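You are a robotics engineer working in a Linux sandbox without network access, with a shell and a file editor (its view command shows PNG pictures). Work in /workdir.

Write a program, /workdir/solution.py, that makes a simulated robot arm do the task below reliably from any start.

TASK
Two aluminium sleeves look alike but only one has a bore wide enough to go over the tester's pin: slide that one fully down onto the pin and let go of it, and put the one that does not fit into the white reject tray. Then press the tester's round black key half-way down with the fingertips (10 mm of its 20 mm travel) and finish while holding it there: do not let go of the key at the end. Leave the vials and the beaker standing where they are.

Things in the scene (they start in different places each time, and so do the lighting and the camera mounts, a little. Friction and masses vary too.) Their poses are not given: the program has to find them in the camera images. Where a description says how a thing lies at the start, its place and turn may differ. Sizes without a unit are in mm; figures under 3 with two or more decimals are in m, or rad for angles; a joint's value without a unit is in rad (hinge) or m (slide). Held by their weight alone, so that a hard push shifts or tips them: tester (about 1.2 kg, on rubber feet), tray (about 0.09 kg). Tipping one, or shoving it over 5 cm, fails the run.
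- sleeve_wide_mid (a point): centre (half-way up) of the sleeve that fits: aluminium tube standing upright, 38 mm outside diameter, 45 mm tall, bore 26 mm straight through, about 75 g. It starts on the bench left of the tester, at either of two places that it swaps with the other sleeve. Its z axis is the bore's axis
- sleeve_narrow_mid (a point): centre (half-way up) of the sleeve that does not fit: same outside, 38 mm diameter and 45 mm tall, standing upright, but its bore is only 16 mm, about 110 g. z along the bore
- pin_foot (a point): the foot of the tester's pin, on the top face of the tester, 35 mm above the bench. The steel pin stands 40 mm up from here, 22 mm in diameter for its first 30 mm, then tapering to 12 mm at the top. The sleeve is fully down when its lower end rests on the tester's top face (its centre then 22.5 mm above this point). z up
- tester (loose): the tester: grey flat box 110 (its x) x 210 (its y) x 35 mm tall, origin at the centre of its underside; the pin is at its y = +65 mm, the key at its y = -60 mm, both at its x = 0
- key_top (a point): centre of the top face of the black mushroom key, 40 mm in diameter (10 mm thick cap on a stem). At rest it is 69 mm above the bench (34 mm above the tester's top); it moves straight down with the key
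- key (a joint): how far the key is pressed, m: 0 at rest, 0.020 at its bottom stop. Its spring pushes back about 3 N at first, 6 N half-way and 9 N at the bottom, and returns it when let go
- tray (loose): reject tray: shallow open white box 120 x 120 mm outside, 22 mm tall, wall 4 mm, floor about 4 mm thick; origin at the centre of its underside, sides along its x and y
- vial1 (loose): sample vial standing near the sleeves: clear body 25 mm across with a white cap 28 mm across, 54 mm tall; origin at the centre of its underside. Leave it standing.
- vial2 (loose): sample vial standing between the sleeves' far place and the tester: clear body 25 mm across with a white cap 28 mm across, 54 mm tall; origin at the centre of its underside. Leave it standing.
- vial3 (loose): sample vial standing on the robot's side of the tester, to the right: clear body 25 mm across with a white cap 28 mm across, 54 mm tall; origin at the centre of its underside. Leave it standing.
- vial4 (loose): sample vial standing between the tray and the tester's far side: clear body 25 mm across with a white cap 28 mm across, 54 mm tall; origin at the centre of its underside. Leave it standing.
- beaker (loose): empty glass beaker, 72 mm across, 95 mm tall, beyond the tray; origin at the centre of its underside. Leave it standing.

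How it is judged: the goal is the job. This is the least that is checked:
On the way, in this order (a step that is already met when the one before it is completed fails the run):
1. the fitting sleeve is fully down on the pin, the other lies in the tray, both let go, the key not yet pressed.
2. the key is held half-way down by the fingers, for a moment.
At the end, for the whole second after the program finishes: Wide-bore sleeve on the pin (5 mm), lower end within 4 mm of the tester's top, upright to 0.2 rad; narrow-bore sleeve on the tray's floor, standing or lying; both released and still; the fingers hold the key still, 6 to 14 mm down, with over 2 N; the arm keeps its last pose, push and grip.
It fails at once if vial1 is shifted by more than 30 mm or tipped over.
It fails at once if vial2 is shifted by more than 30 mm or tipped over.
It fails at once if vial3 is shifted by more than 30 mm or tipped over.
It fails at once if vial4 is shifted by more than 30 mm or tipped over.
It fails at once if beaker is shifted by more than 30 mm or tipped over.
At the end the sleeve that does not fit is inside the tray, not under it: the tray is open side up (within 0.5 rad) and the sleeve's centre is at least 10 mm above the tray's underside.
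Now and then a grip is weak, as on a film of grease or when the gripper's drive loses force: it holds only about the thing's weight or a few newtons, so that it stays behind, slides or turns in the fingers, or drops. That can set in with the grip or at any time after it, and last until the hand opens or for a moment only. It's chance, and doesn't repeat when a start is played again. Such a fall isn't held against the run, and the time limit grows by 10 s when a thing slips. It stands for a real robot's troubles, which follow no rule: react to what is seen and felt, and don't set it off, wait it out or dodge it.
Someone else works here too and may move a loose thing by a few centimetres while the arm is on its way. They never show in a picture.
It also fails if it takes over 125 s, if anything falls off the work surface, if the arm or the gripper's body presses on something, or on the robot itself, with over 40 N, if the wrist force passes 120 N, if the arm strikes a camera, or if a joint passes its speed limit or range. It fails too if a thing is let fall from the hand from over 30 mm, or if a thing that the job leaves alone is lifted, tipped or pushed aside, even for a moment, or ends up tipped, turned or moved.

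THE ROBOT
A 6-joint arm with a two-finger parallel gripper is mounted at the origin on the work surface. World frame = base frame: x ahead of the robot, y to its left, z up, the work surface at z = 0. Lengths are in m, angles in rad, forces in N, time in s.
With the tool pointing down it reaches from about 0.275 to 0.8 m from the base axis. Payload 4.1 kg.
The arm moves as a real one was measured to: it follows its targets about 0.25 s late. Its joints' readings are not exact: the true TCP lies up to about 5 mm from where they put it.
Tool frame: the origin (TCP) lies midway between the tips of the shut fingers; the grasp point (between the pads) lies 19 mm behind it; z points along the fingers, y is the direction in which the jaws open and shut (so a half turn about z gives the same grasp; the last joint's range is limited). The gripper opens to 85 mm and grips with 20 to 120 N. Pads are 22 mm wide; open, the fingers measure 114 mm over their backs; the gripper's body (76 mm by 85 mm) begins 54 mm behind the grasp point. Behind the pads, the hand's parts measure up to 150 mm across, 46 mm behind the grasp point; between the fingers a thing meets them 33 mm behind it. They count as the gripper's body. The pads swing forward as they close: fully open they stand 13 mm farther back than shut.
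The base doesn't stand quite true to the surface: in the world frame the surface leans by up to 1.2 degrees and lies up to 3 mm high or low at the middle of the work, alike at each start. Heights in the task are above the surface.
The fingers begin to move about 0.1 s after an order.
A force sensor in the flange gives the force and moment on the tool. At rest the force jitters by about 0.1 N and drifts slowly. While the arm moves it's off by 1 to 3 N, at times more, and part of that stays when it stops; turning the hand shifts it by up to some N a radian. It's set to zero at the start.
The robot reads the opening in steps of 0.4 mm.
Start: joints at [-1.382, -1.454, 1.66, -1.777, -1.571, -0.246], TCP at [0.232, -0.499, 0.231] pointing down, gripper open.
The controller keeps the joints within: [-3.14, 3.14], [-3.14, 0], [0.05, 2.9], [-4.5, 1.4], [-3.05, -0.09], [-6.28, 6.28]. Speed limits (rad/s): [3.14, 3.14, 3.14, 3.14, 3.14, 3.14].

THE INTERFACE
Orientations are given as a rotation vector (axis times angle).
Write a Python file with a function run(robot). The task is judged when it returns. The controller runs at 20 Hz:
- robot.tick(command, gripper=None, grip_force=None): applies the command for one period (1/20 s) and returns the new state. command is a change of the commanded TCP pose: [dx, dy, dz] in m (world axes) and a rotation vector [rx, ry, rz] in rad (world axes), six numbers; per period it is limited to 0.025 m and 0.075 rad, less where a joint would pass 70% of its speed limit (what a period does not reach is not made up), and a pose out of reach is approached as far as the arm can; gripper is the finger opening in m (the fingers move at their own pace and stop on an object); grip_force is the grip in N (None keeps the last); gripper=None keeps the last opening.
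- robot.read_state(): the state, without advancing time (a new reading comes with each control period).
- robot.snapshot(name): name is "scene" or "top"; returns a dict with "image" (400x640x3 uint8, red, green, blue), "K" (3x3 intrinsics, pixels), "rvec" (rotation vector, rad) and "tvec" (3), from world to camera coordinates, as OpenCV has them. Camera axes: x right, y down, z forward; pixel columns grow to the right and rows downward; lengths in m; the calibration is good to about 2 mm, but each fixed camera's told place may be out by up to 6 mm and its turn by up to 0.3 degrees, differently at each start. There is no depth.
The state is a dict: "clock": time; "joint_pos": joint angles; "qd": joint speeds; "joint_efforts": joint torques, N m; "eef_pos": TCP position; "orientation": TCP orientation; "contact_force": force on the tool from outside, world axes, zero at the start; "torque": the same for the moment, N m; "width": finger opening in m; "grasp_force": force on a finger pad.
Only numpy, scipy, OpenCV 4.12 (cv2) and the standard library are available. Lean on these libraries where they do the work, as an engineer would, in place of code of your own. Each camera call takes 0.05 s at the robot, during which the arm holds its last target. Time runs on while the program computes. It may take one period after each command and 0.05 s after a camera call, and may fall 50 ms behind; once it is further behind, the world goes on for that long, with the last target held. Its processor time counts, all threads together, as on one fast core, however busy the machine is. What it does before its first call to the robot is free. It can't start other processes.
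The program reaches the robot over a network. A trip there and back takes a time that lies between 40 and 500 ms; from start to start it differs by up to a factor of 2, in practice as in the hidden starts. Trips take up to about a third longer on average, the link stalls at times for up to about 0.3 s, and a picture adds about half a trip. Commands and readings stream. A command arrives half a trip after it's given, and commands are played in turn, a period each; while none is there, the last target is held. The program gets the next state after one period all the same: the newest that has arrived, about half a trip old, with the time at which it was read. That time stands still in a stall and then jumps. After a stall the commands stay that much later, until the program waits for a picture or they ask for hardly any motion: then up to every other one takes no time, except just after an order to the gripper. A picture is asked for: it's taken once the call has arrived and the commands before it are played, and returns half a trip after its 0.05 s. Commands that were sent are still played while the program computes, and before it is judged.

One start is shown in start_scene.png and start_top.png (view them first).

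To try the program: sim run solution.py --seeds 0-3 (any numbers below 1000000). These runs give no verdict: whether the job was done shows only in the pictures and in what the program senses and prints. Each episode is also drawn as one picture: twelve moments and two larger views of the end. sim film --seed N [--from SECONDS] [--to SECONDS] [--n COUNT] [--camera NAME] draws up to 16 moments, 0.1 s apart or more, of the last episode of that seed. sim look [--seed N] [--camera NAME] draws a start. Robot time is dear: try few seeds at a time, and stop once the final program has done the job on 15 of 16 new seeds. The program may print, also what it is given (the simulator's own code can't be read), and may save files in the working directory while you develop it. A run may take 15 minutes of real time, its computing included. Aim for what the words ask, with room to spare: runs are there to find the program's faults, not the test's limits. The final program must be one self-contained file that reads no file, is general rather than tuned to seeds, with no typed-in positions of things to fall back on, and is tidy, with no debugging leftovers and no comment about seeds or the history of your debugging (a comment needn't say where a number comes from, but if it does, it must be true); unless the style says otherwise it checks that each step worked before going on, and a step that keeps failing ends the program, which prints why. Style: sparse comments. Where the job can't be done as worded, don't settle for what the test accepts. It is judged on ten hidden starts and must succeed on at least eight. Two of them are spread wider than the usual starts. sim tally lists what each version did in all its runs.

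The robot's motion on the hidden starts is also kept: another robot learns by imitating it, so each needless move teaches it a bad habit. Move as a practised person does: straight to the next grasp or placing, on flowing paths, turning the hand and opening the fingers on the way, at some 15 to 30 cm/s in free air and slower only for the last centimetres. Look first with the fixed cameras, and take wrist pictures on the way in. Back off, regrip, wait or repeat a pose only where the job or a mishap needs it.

View /workdir/start_scene.png

View /workdir/start_top.png

```bash
cd /workdir; ls -la; sim --help; sim run --help; sim look --help; sim film --help; nproc; python3 -V
```

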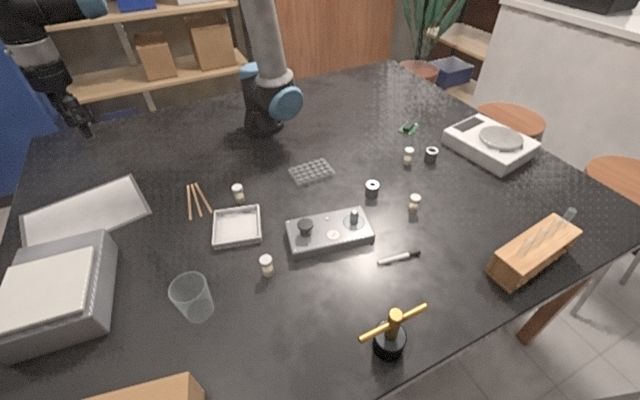

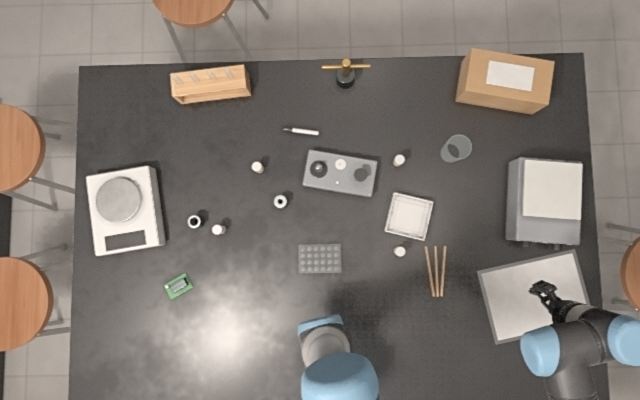

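```text
total 684
drwxr-xr-x  3 agent agent   4096 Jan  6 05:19 .
drwxr-xr-x 23 root  root    4096 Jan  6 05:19 ..
drwxr-xr-x  2 agent agent   4096 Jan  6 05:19 pics
-rw-r--r--  1 agent agent 371152 Jan  1  1970 start_scene.png
-rw-r--r--  1 agent agent 311719 Jan  1  1970 start_top.png
usage: sim [-h] {run,look,film,tally} ...

positional arguments:
  {run,look,film,tally}

options:
  -h, --help            show this help message and exit
usage: sim run [-h] [--seeds SEEDS] [--film] program

positional arguments:
  program

options:
  -h, --help     show this help message and exit
  --seeds SEEDS
  --film
usage: sim look [-h] [--seed SEED] [--camera CAMERA]

options:
  -h, --help       show this help message and exit
  --seed SEED
  --camera CAMERA
usage: sim film [-h] [--seed SEED] [--from START] [--to STOP] [--n N]
                [--camera CAMERA]

options:
  -h, --help       show this help message and exit
  --seed SEED
  --from START
  --to STOP
  --n N
  --camera CAMERA
4
Python 3.13.15
```

```bash
cd /workdir; mkdir -p d; cat > grab.py <<'E'
import numpy as np, pickle, time, os
def run(robot):
    s=robot.read_state(); print(s)
    out={'s':s}
    for n in ('top','scene'):
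        out[n]=[robot.snapshot(n) for _ in range(2)]
        print(robot.read_state()['clock'])
        print({k:v for k,v in out[n][0].items() if k!='image'})
    k=len(os.listdir('d'))
    pickle.dump(out,open(f'd/{k:03d}.pkl','wb'))
E
time sim run grab.py --seeds 0-1; ls d pics; sim look --seed 2; sim tally
```

```text
seed 0: ran (4.18 s)
  peaks (forces smoothed over 0.04 s; joint_speed as a share of its limit): {'wrist_N': 0.02, 'joint_speed': 0.0}
  printed:
    {'clock': 0.0, 'joint_pos': array([-1.3821  , -1.4535  ,  1.660008, -1.777296, -1.5708  , -0.246108]), 'qd': array([ 0.00118182, -0.00064   , -0.00148837, -0.00169919, -0.0014224 ,
           -0.00022668]), 'joint_efforts': array([ 2.01309815e-01, -2.81441394e+01, -2.25983905e+01, -2.54396240e+00,
            1.58092301e-03,  1.65875493e-02]), 'eef_pos': array([ 0.23167589, -0.49880207,  0.23130186]), 'orientation': array([-2.64829902e+00,  1.68999838e+00,  1.31747873e-05]), 'contact_force': array([0., 0., 0.]), 'torque': array([-4.04107623e-05, -5.68592336e-04,  3.43947417e-04]), 'grasp_force': 0.0, 'width': 0.085275}
    1.2333
    {'K': array([[405.03093517,   0.        , 329.1745366 ],
           [  0.        , 405.03093517, 198.4007901 ],
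           [  0.        ,   0.        ,   1.        ]]), 'rvec': array([ 2.17238504, -2.18757646,  0.10651849]), 'tvec': array([-0.00641884,  0.53190247,  1.16394849])}
    2.6583
    {'K': array([[329.4252029 ,   0.        , 323.50278665],
           [  0.        , 329.4252029 , 197.85735174],
           [  0.        ,   0.        ,   1.        ]]), 'rvec': array([ 2.06264806,  1.26326104, -0.52836241]), 'tvec': array([-0.23749682, -0.27600949,  1.25656134])}
seed 1: ran (3.62 s)
  peaks (forces smoothed over 0.04 s; joint_speed as a share of its limit): {'wrist_N': 0.02, 'joint_speed': 0.0}
  printed:
    {'clock': 0.0, 'joint_pos': array([-1.3821  , -1.4535  ,  1.659996, -1.777308, -1.5708  , -0.246096]), 'qd': array([-0.00039862,  0.00047409, -0.00115129, -0.00084313,  0.00297545,
            0.00176746]), 'joint_efforts': array([  0.21031185, -28.19857461, -22.57784477,  -2.53779755,
             0.04745328,   0.03864007]), 'eef_pos': array([ 0.2316773 , -0.49880947,  0.23130886]), 'orientation': array([ 2.64828012e+00, -1.69000868e+00,  1.27064730e-05]), 'contact_force': array([0., 0., 0.]), 'torque': array([0.00659031, 0.00439329, 0.0024833 ]), 'grasp_force': 0.0, 'width': 0.085275}
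    0.95
    {'K': array([[405.03093517,   0.        , 329.1745366 ],
           [  0.        , 405.03093517, 198.4007901 ],
           [  0.        ,   0.        ,   1.        ]]), 'rvec': array([ 2.15120535, -2.19450707,  0.11221113]), 'tvec': array([0.01507126, 0.52751809, 1.18149234])}
    2.1417
    {'K': array([[329.4252029 ,   0.        , 323.50278665],
           [  0.        , 329.4252029 , 197.85735174],
           [  0.        ,   0.        ,   1.        ]]), 'rvec': array([ 2.04674305,  1.20430102, -0.52697078]), 'tvec': array([-0.26286941, -0.25719565,  1.24236341])}
2 run
d:
000.pkl
001.pkl

pics:
picture: /workdir/pics/look_1.png
version 1, grab.py: 2 runs, on seeds 0-1; peak wrist force 0 N, highest fall 0 mm, largest shift of a thing to be left alone 0 mm
The program as it stands hasn't run.

real	0m6.754s
user	0m0.016s
sys	0m0.012s
```

```bash
cd /workdir; sim look --seed 2 --camera top; sim look --seed 2 --camera scene; sim look --seed 2 --camera foo; python3 -c "
import cv2,glob
for f in glob.glob('pics/*'): print(f,cv2.imread(f).shape)
import pickle,numpy as np
ims=[]
for k in range(2):
  d=pickle.load(open(f'd/{k:03d}.pkl','rb'))
  a=d['top'][0]['image'][110:290,160:480]; b=d['scene'][0]['image'][120:300,170:490]
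  ims.append(np.hstack([a,b]))
  print((d['top'][0]['image'].astype(float)-d['top'][1]['image']).std())
cv2.imwrite('v.png',cv2.resize(np.vstack(ims)[...,::-1],None,fx=3,fy=3,interpolation=cv2.INTER_CUBIC))
"
```

View /workdir/v.png

View /workdir/pics/look_1.png

```text
picture: /workdir/pics/look_2.png
picture: /workdir/pics/look_3.png
pics/look_3.png (400, 640, 3)
pics/look_1.png (400, 640, 3)
pics/look_2.png (400, 640, 3)
2.0128435265205935
2.0478692045019766
refused: cameras: scene, top
```

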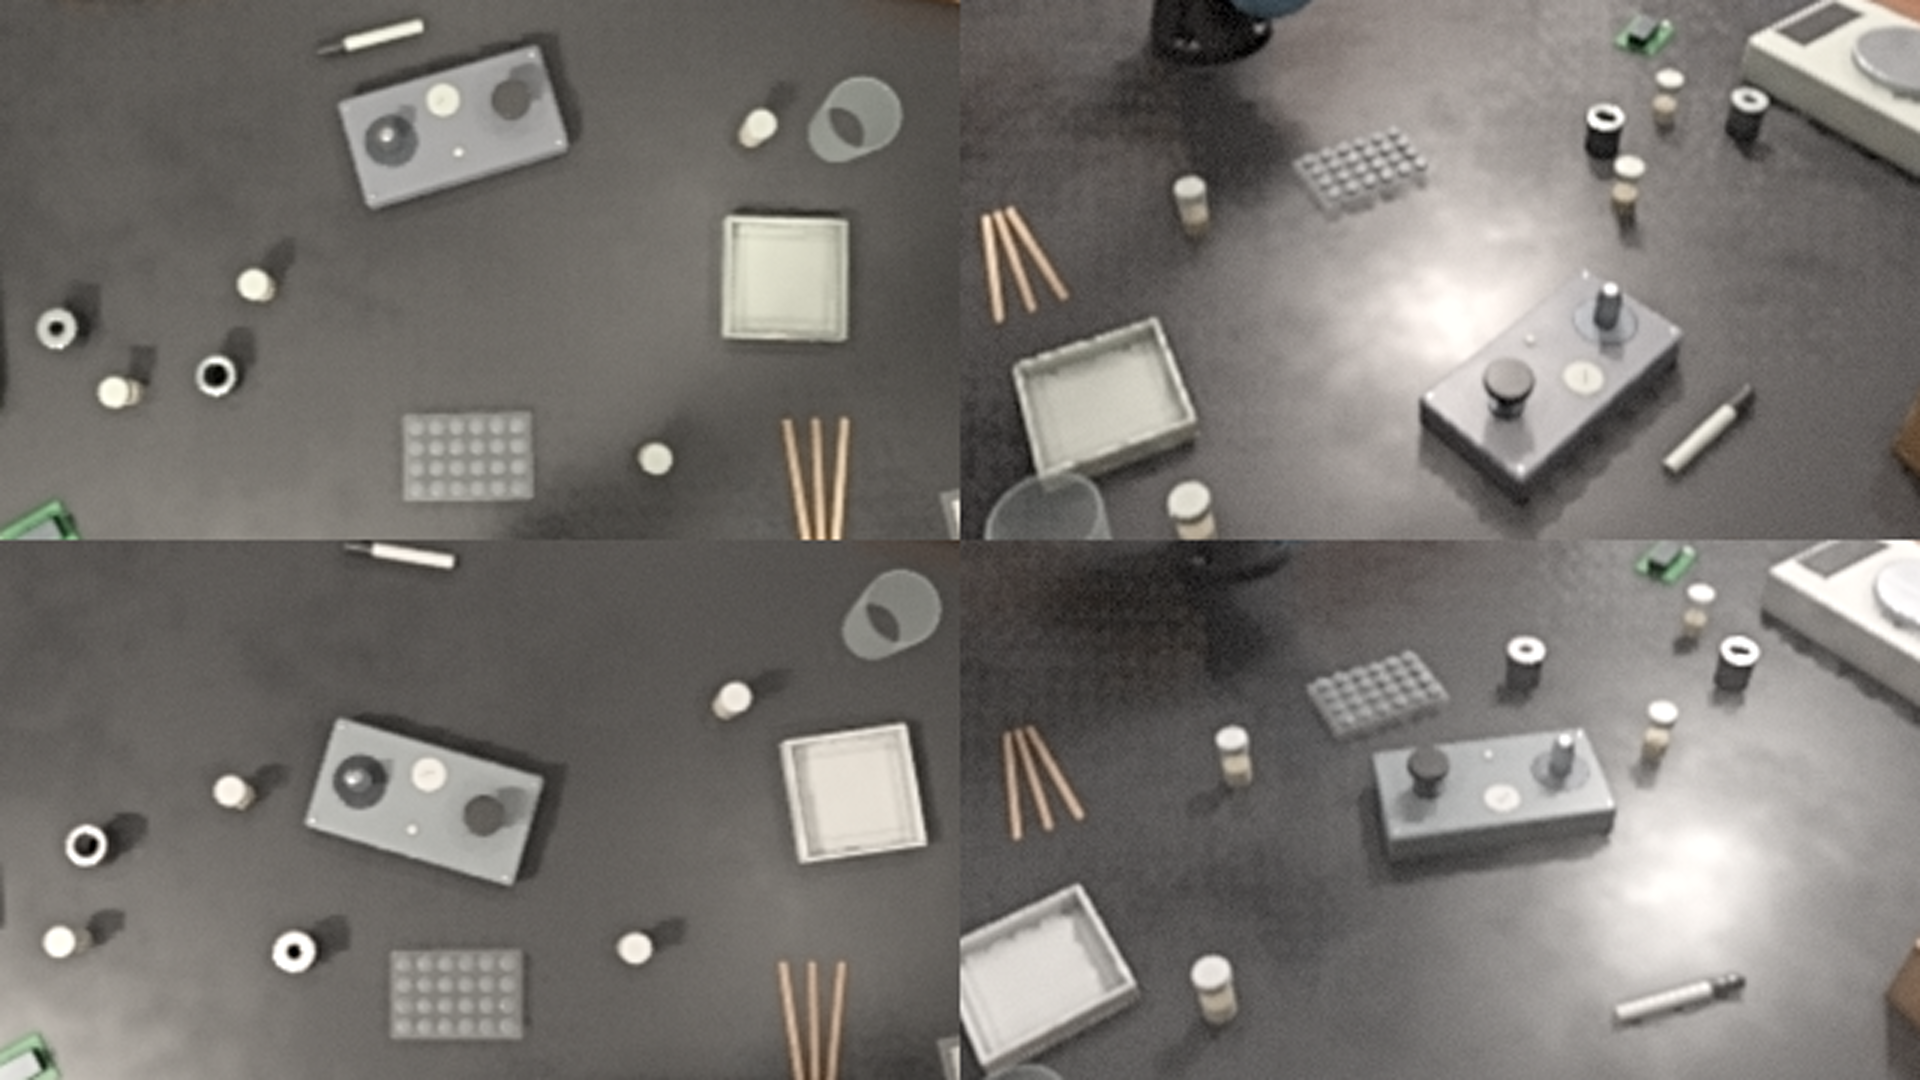

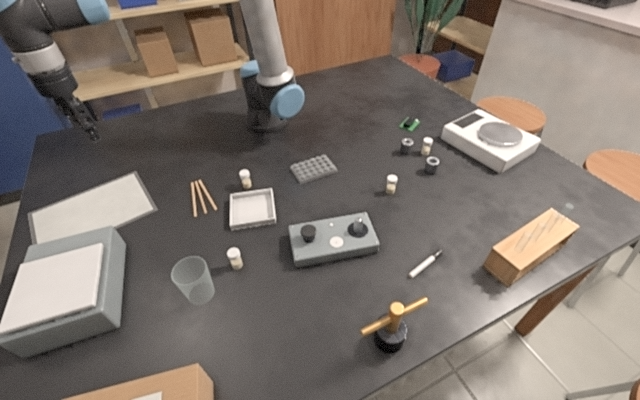

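```bash
cd /workdir; mkdir -p L; for s in $(seq 100 159); do for c in top scene; do f=$(sim look --seed $s --camera $c | awk '{print $2}'); mv $f L/${c}_$s.png; done; done; python3 -c "
import cv2,numpy as np
for p in range(2):
  ims=[cv2.imread(f'L/top_{s}.png')[90:310,130:510] for s in range(100+30*p,130+30*p)]
  cv2.imwrite(f'v{p}.png',np.vstack([np.hstack(ims[i*5:i*5+5]) for i in range(6)]))
"
```

View /workdir/v0.png

View /workdir/v1.png

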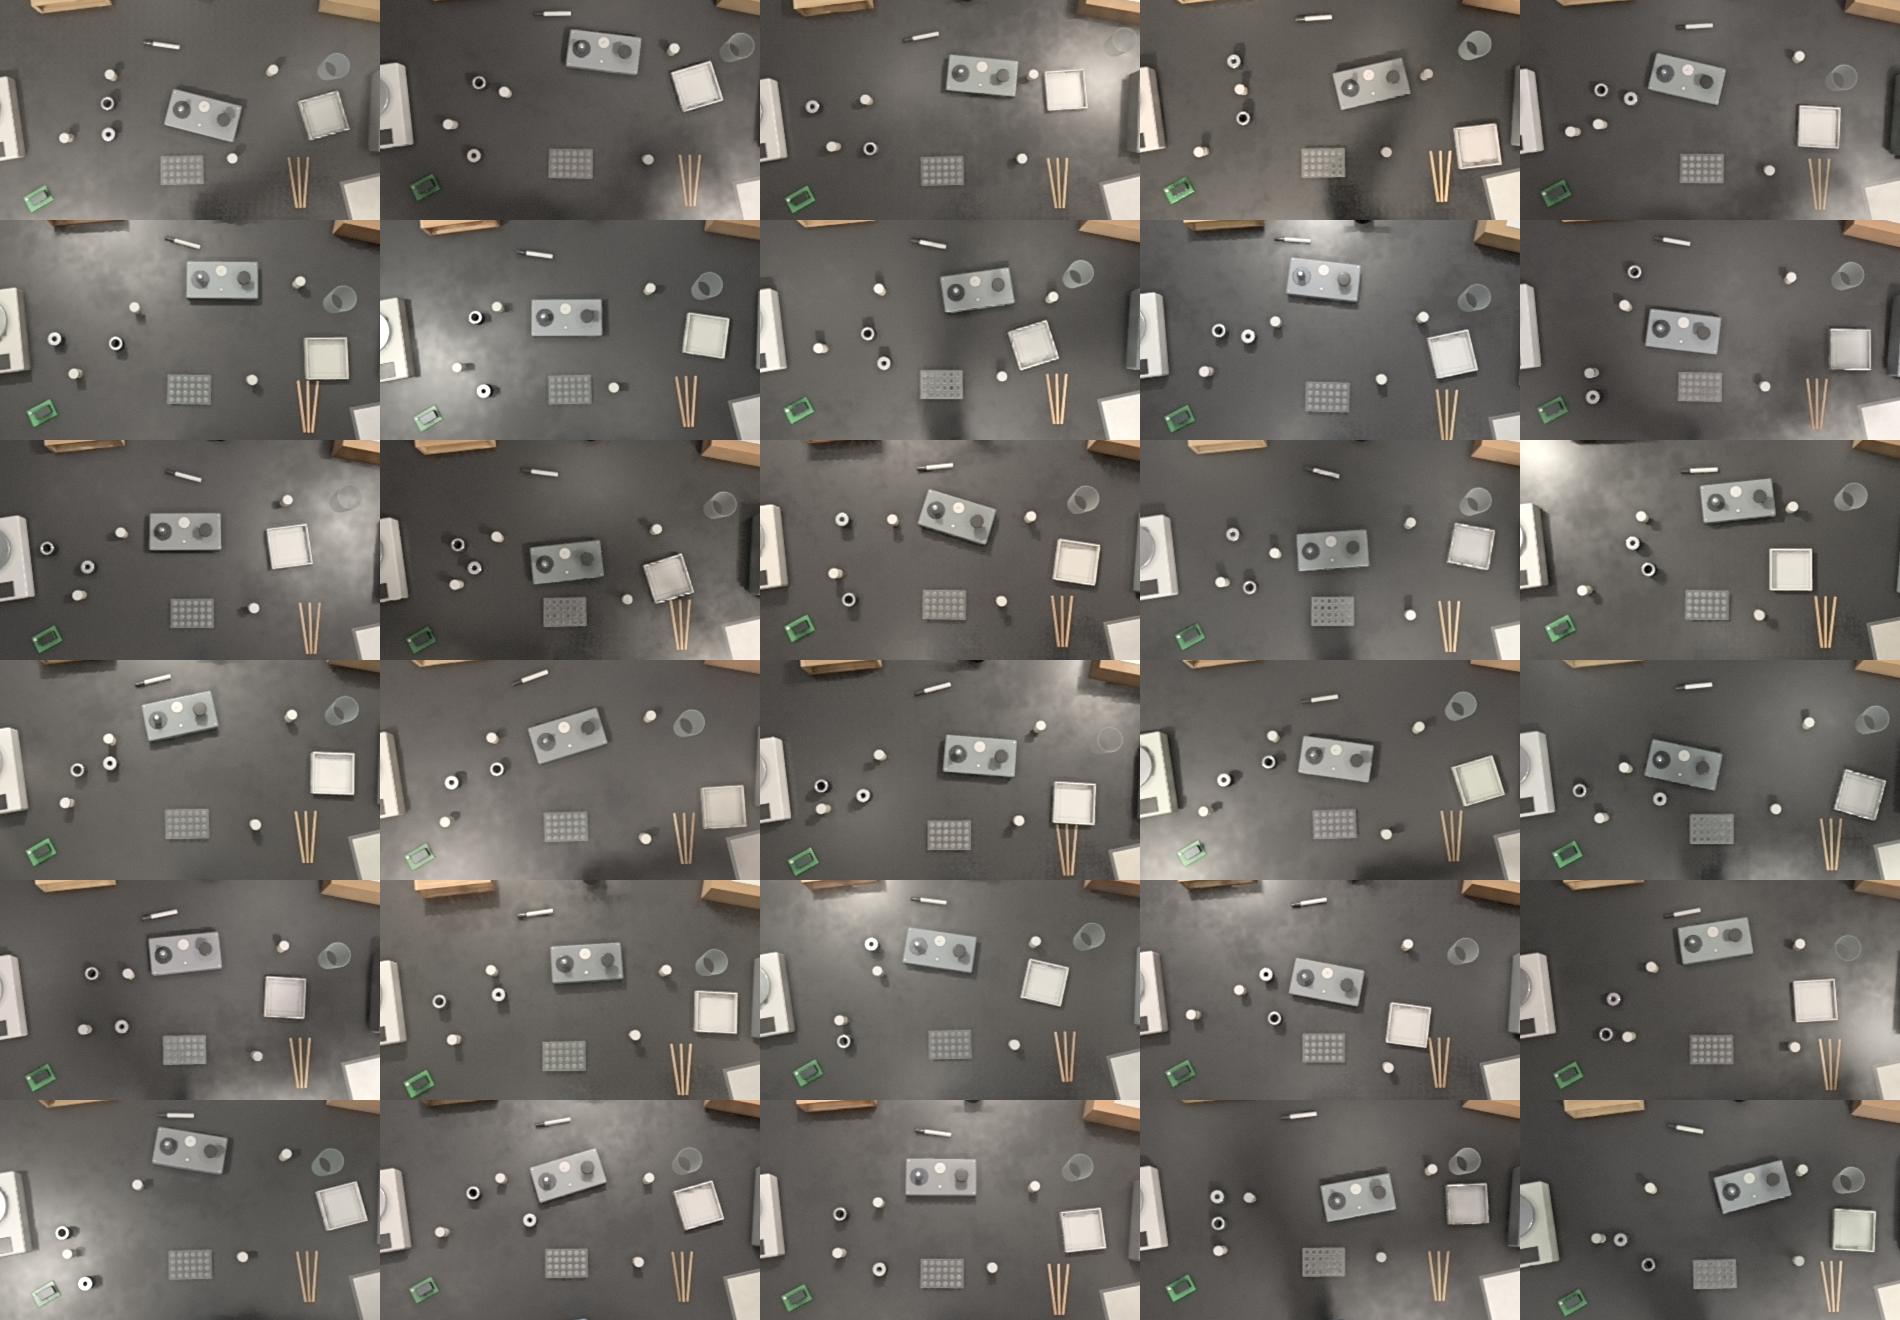

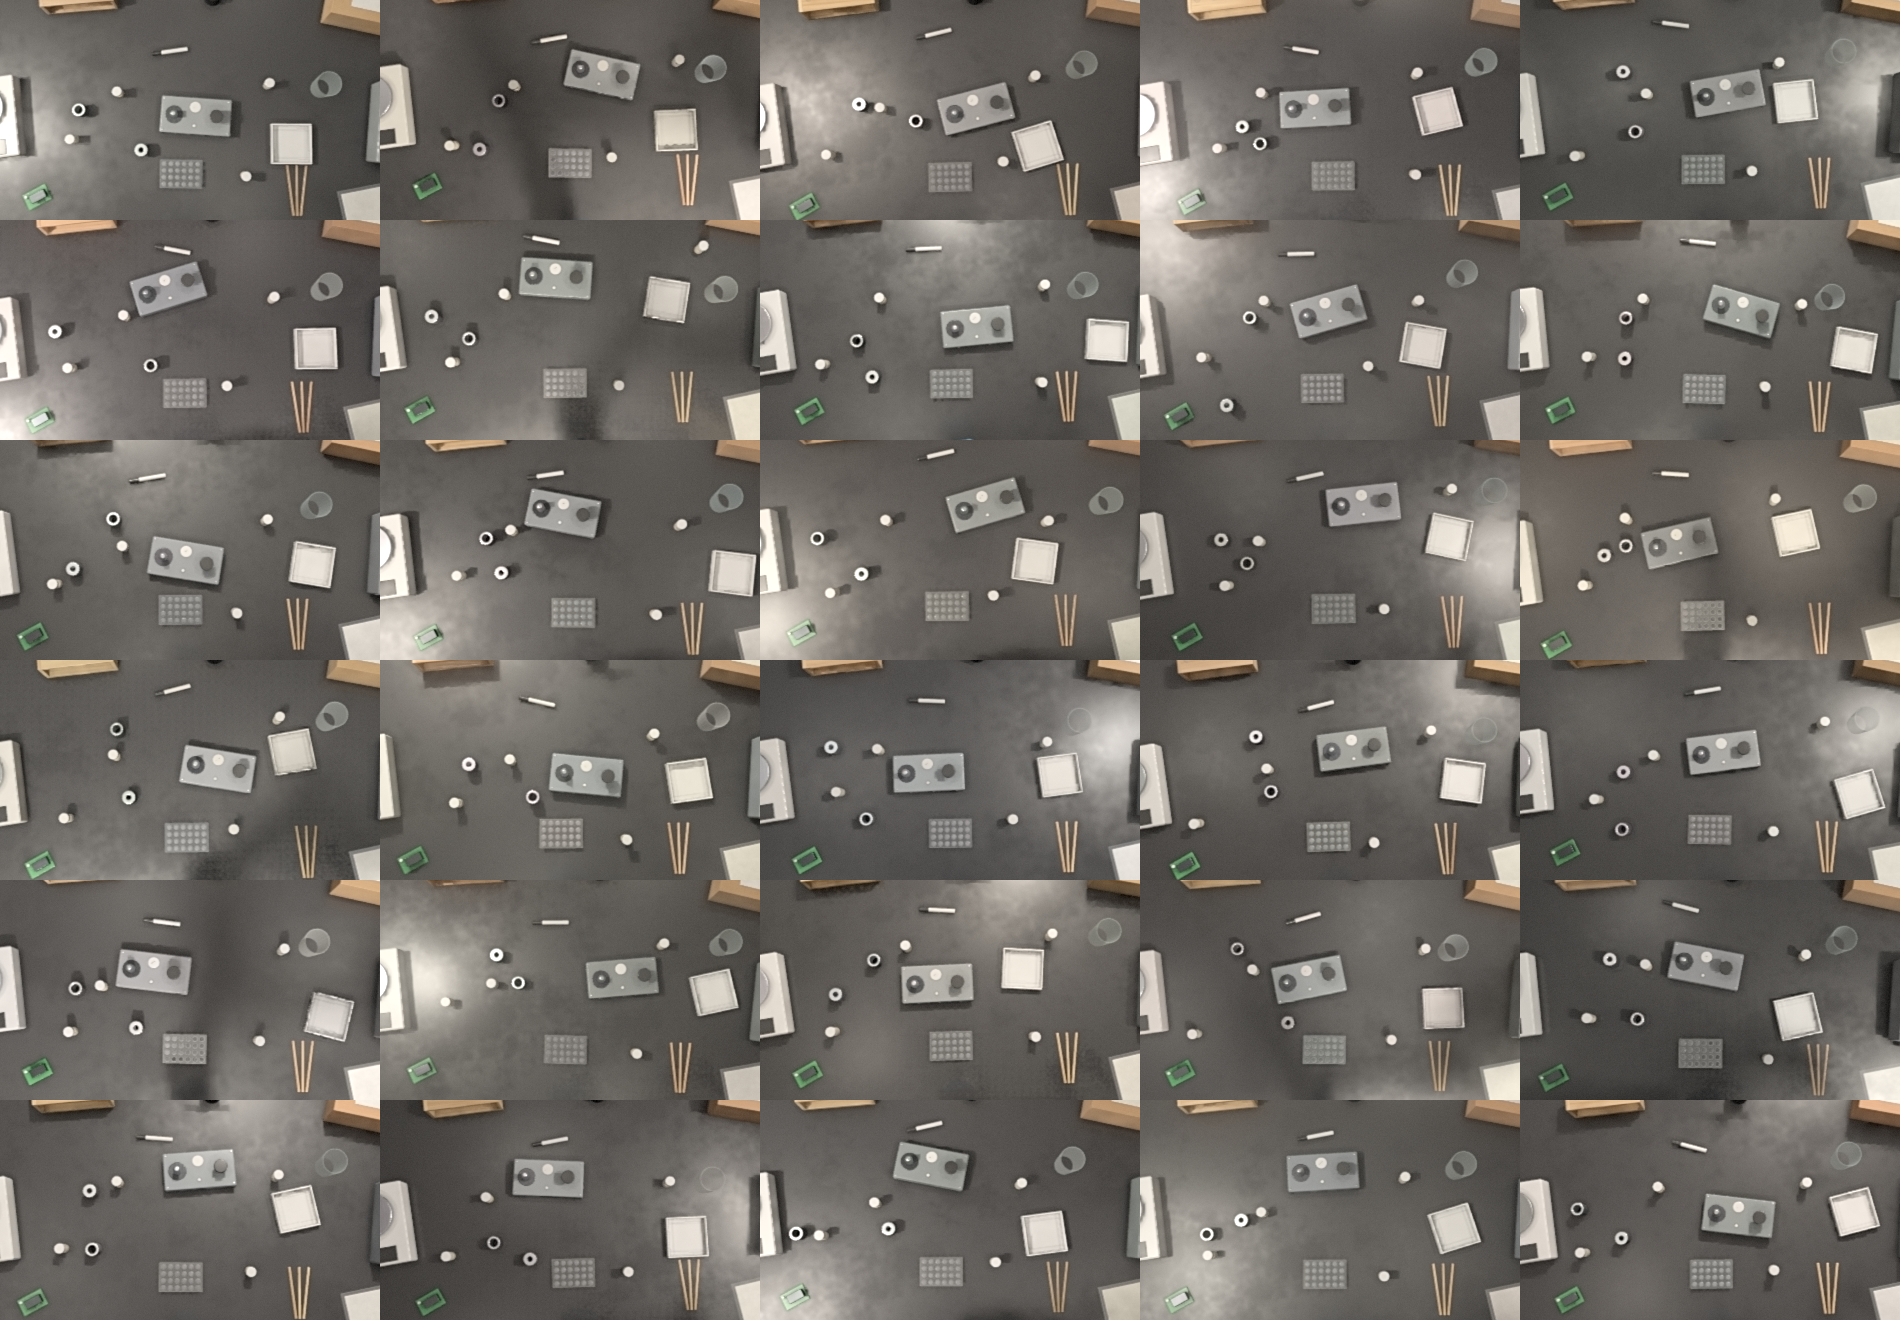

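```bash
cd /workdir; python3 -c "
import cv2,numpy as np,pickle
ims=[cv2.resize(cv2.imread(f'L/scene_{s}.png')[115:285,240:480],None,fx=2,fy=2,interpolation=cv2.INTER_CUBIC) for s in range(100,116)]
cv2.imwrite(f'v0.png',np.vstack([np.hstack(ims[i*4:i*4+4]) for i in range(4)]))
for k in range(2):
  d=pickle.load(open(f'd/{k:03d}.pkl','rb'))
  for n in ('top','scene'):
    c=d[n][0];R=cv2.Rodrigues(c['rvec'])[0];print(n,-R.T@c['tvec'],R[2])
"
```

View /workdir/v0.png

```text
top [0.40886178 0.01123614 1.22765321] [ 0.09842695 -0.00553159 -0.99512891]
scene [ 1.07882841 -0.30089171  0.65139098] [-0.64298108  0.3592056  -0.67642195]
top [4.26338964e-01 5.31205461e-04 1.20663679e+00] [ 0.08883474 -0.00897262 -0.99600596]
scene [ 1.07608751 -0.27923687  0.68963383] [-0.63280116  0.32009092 -0.70505638]
```

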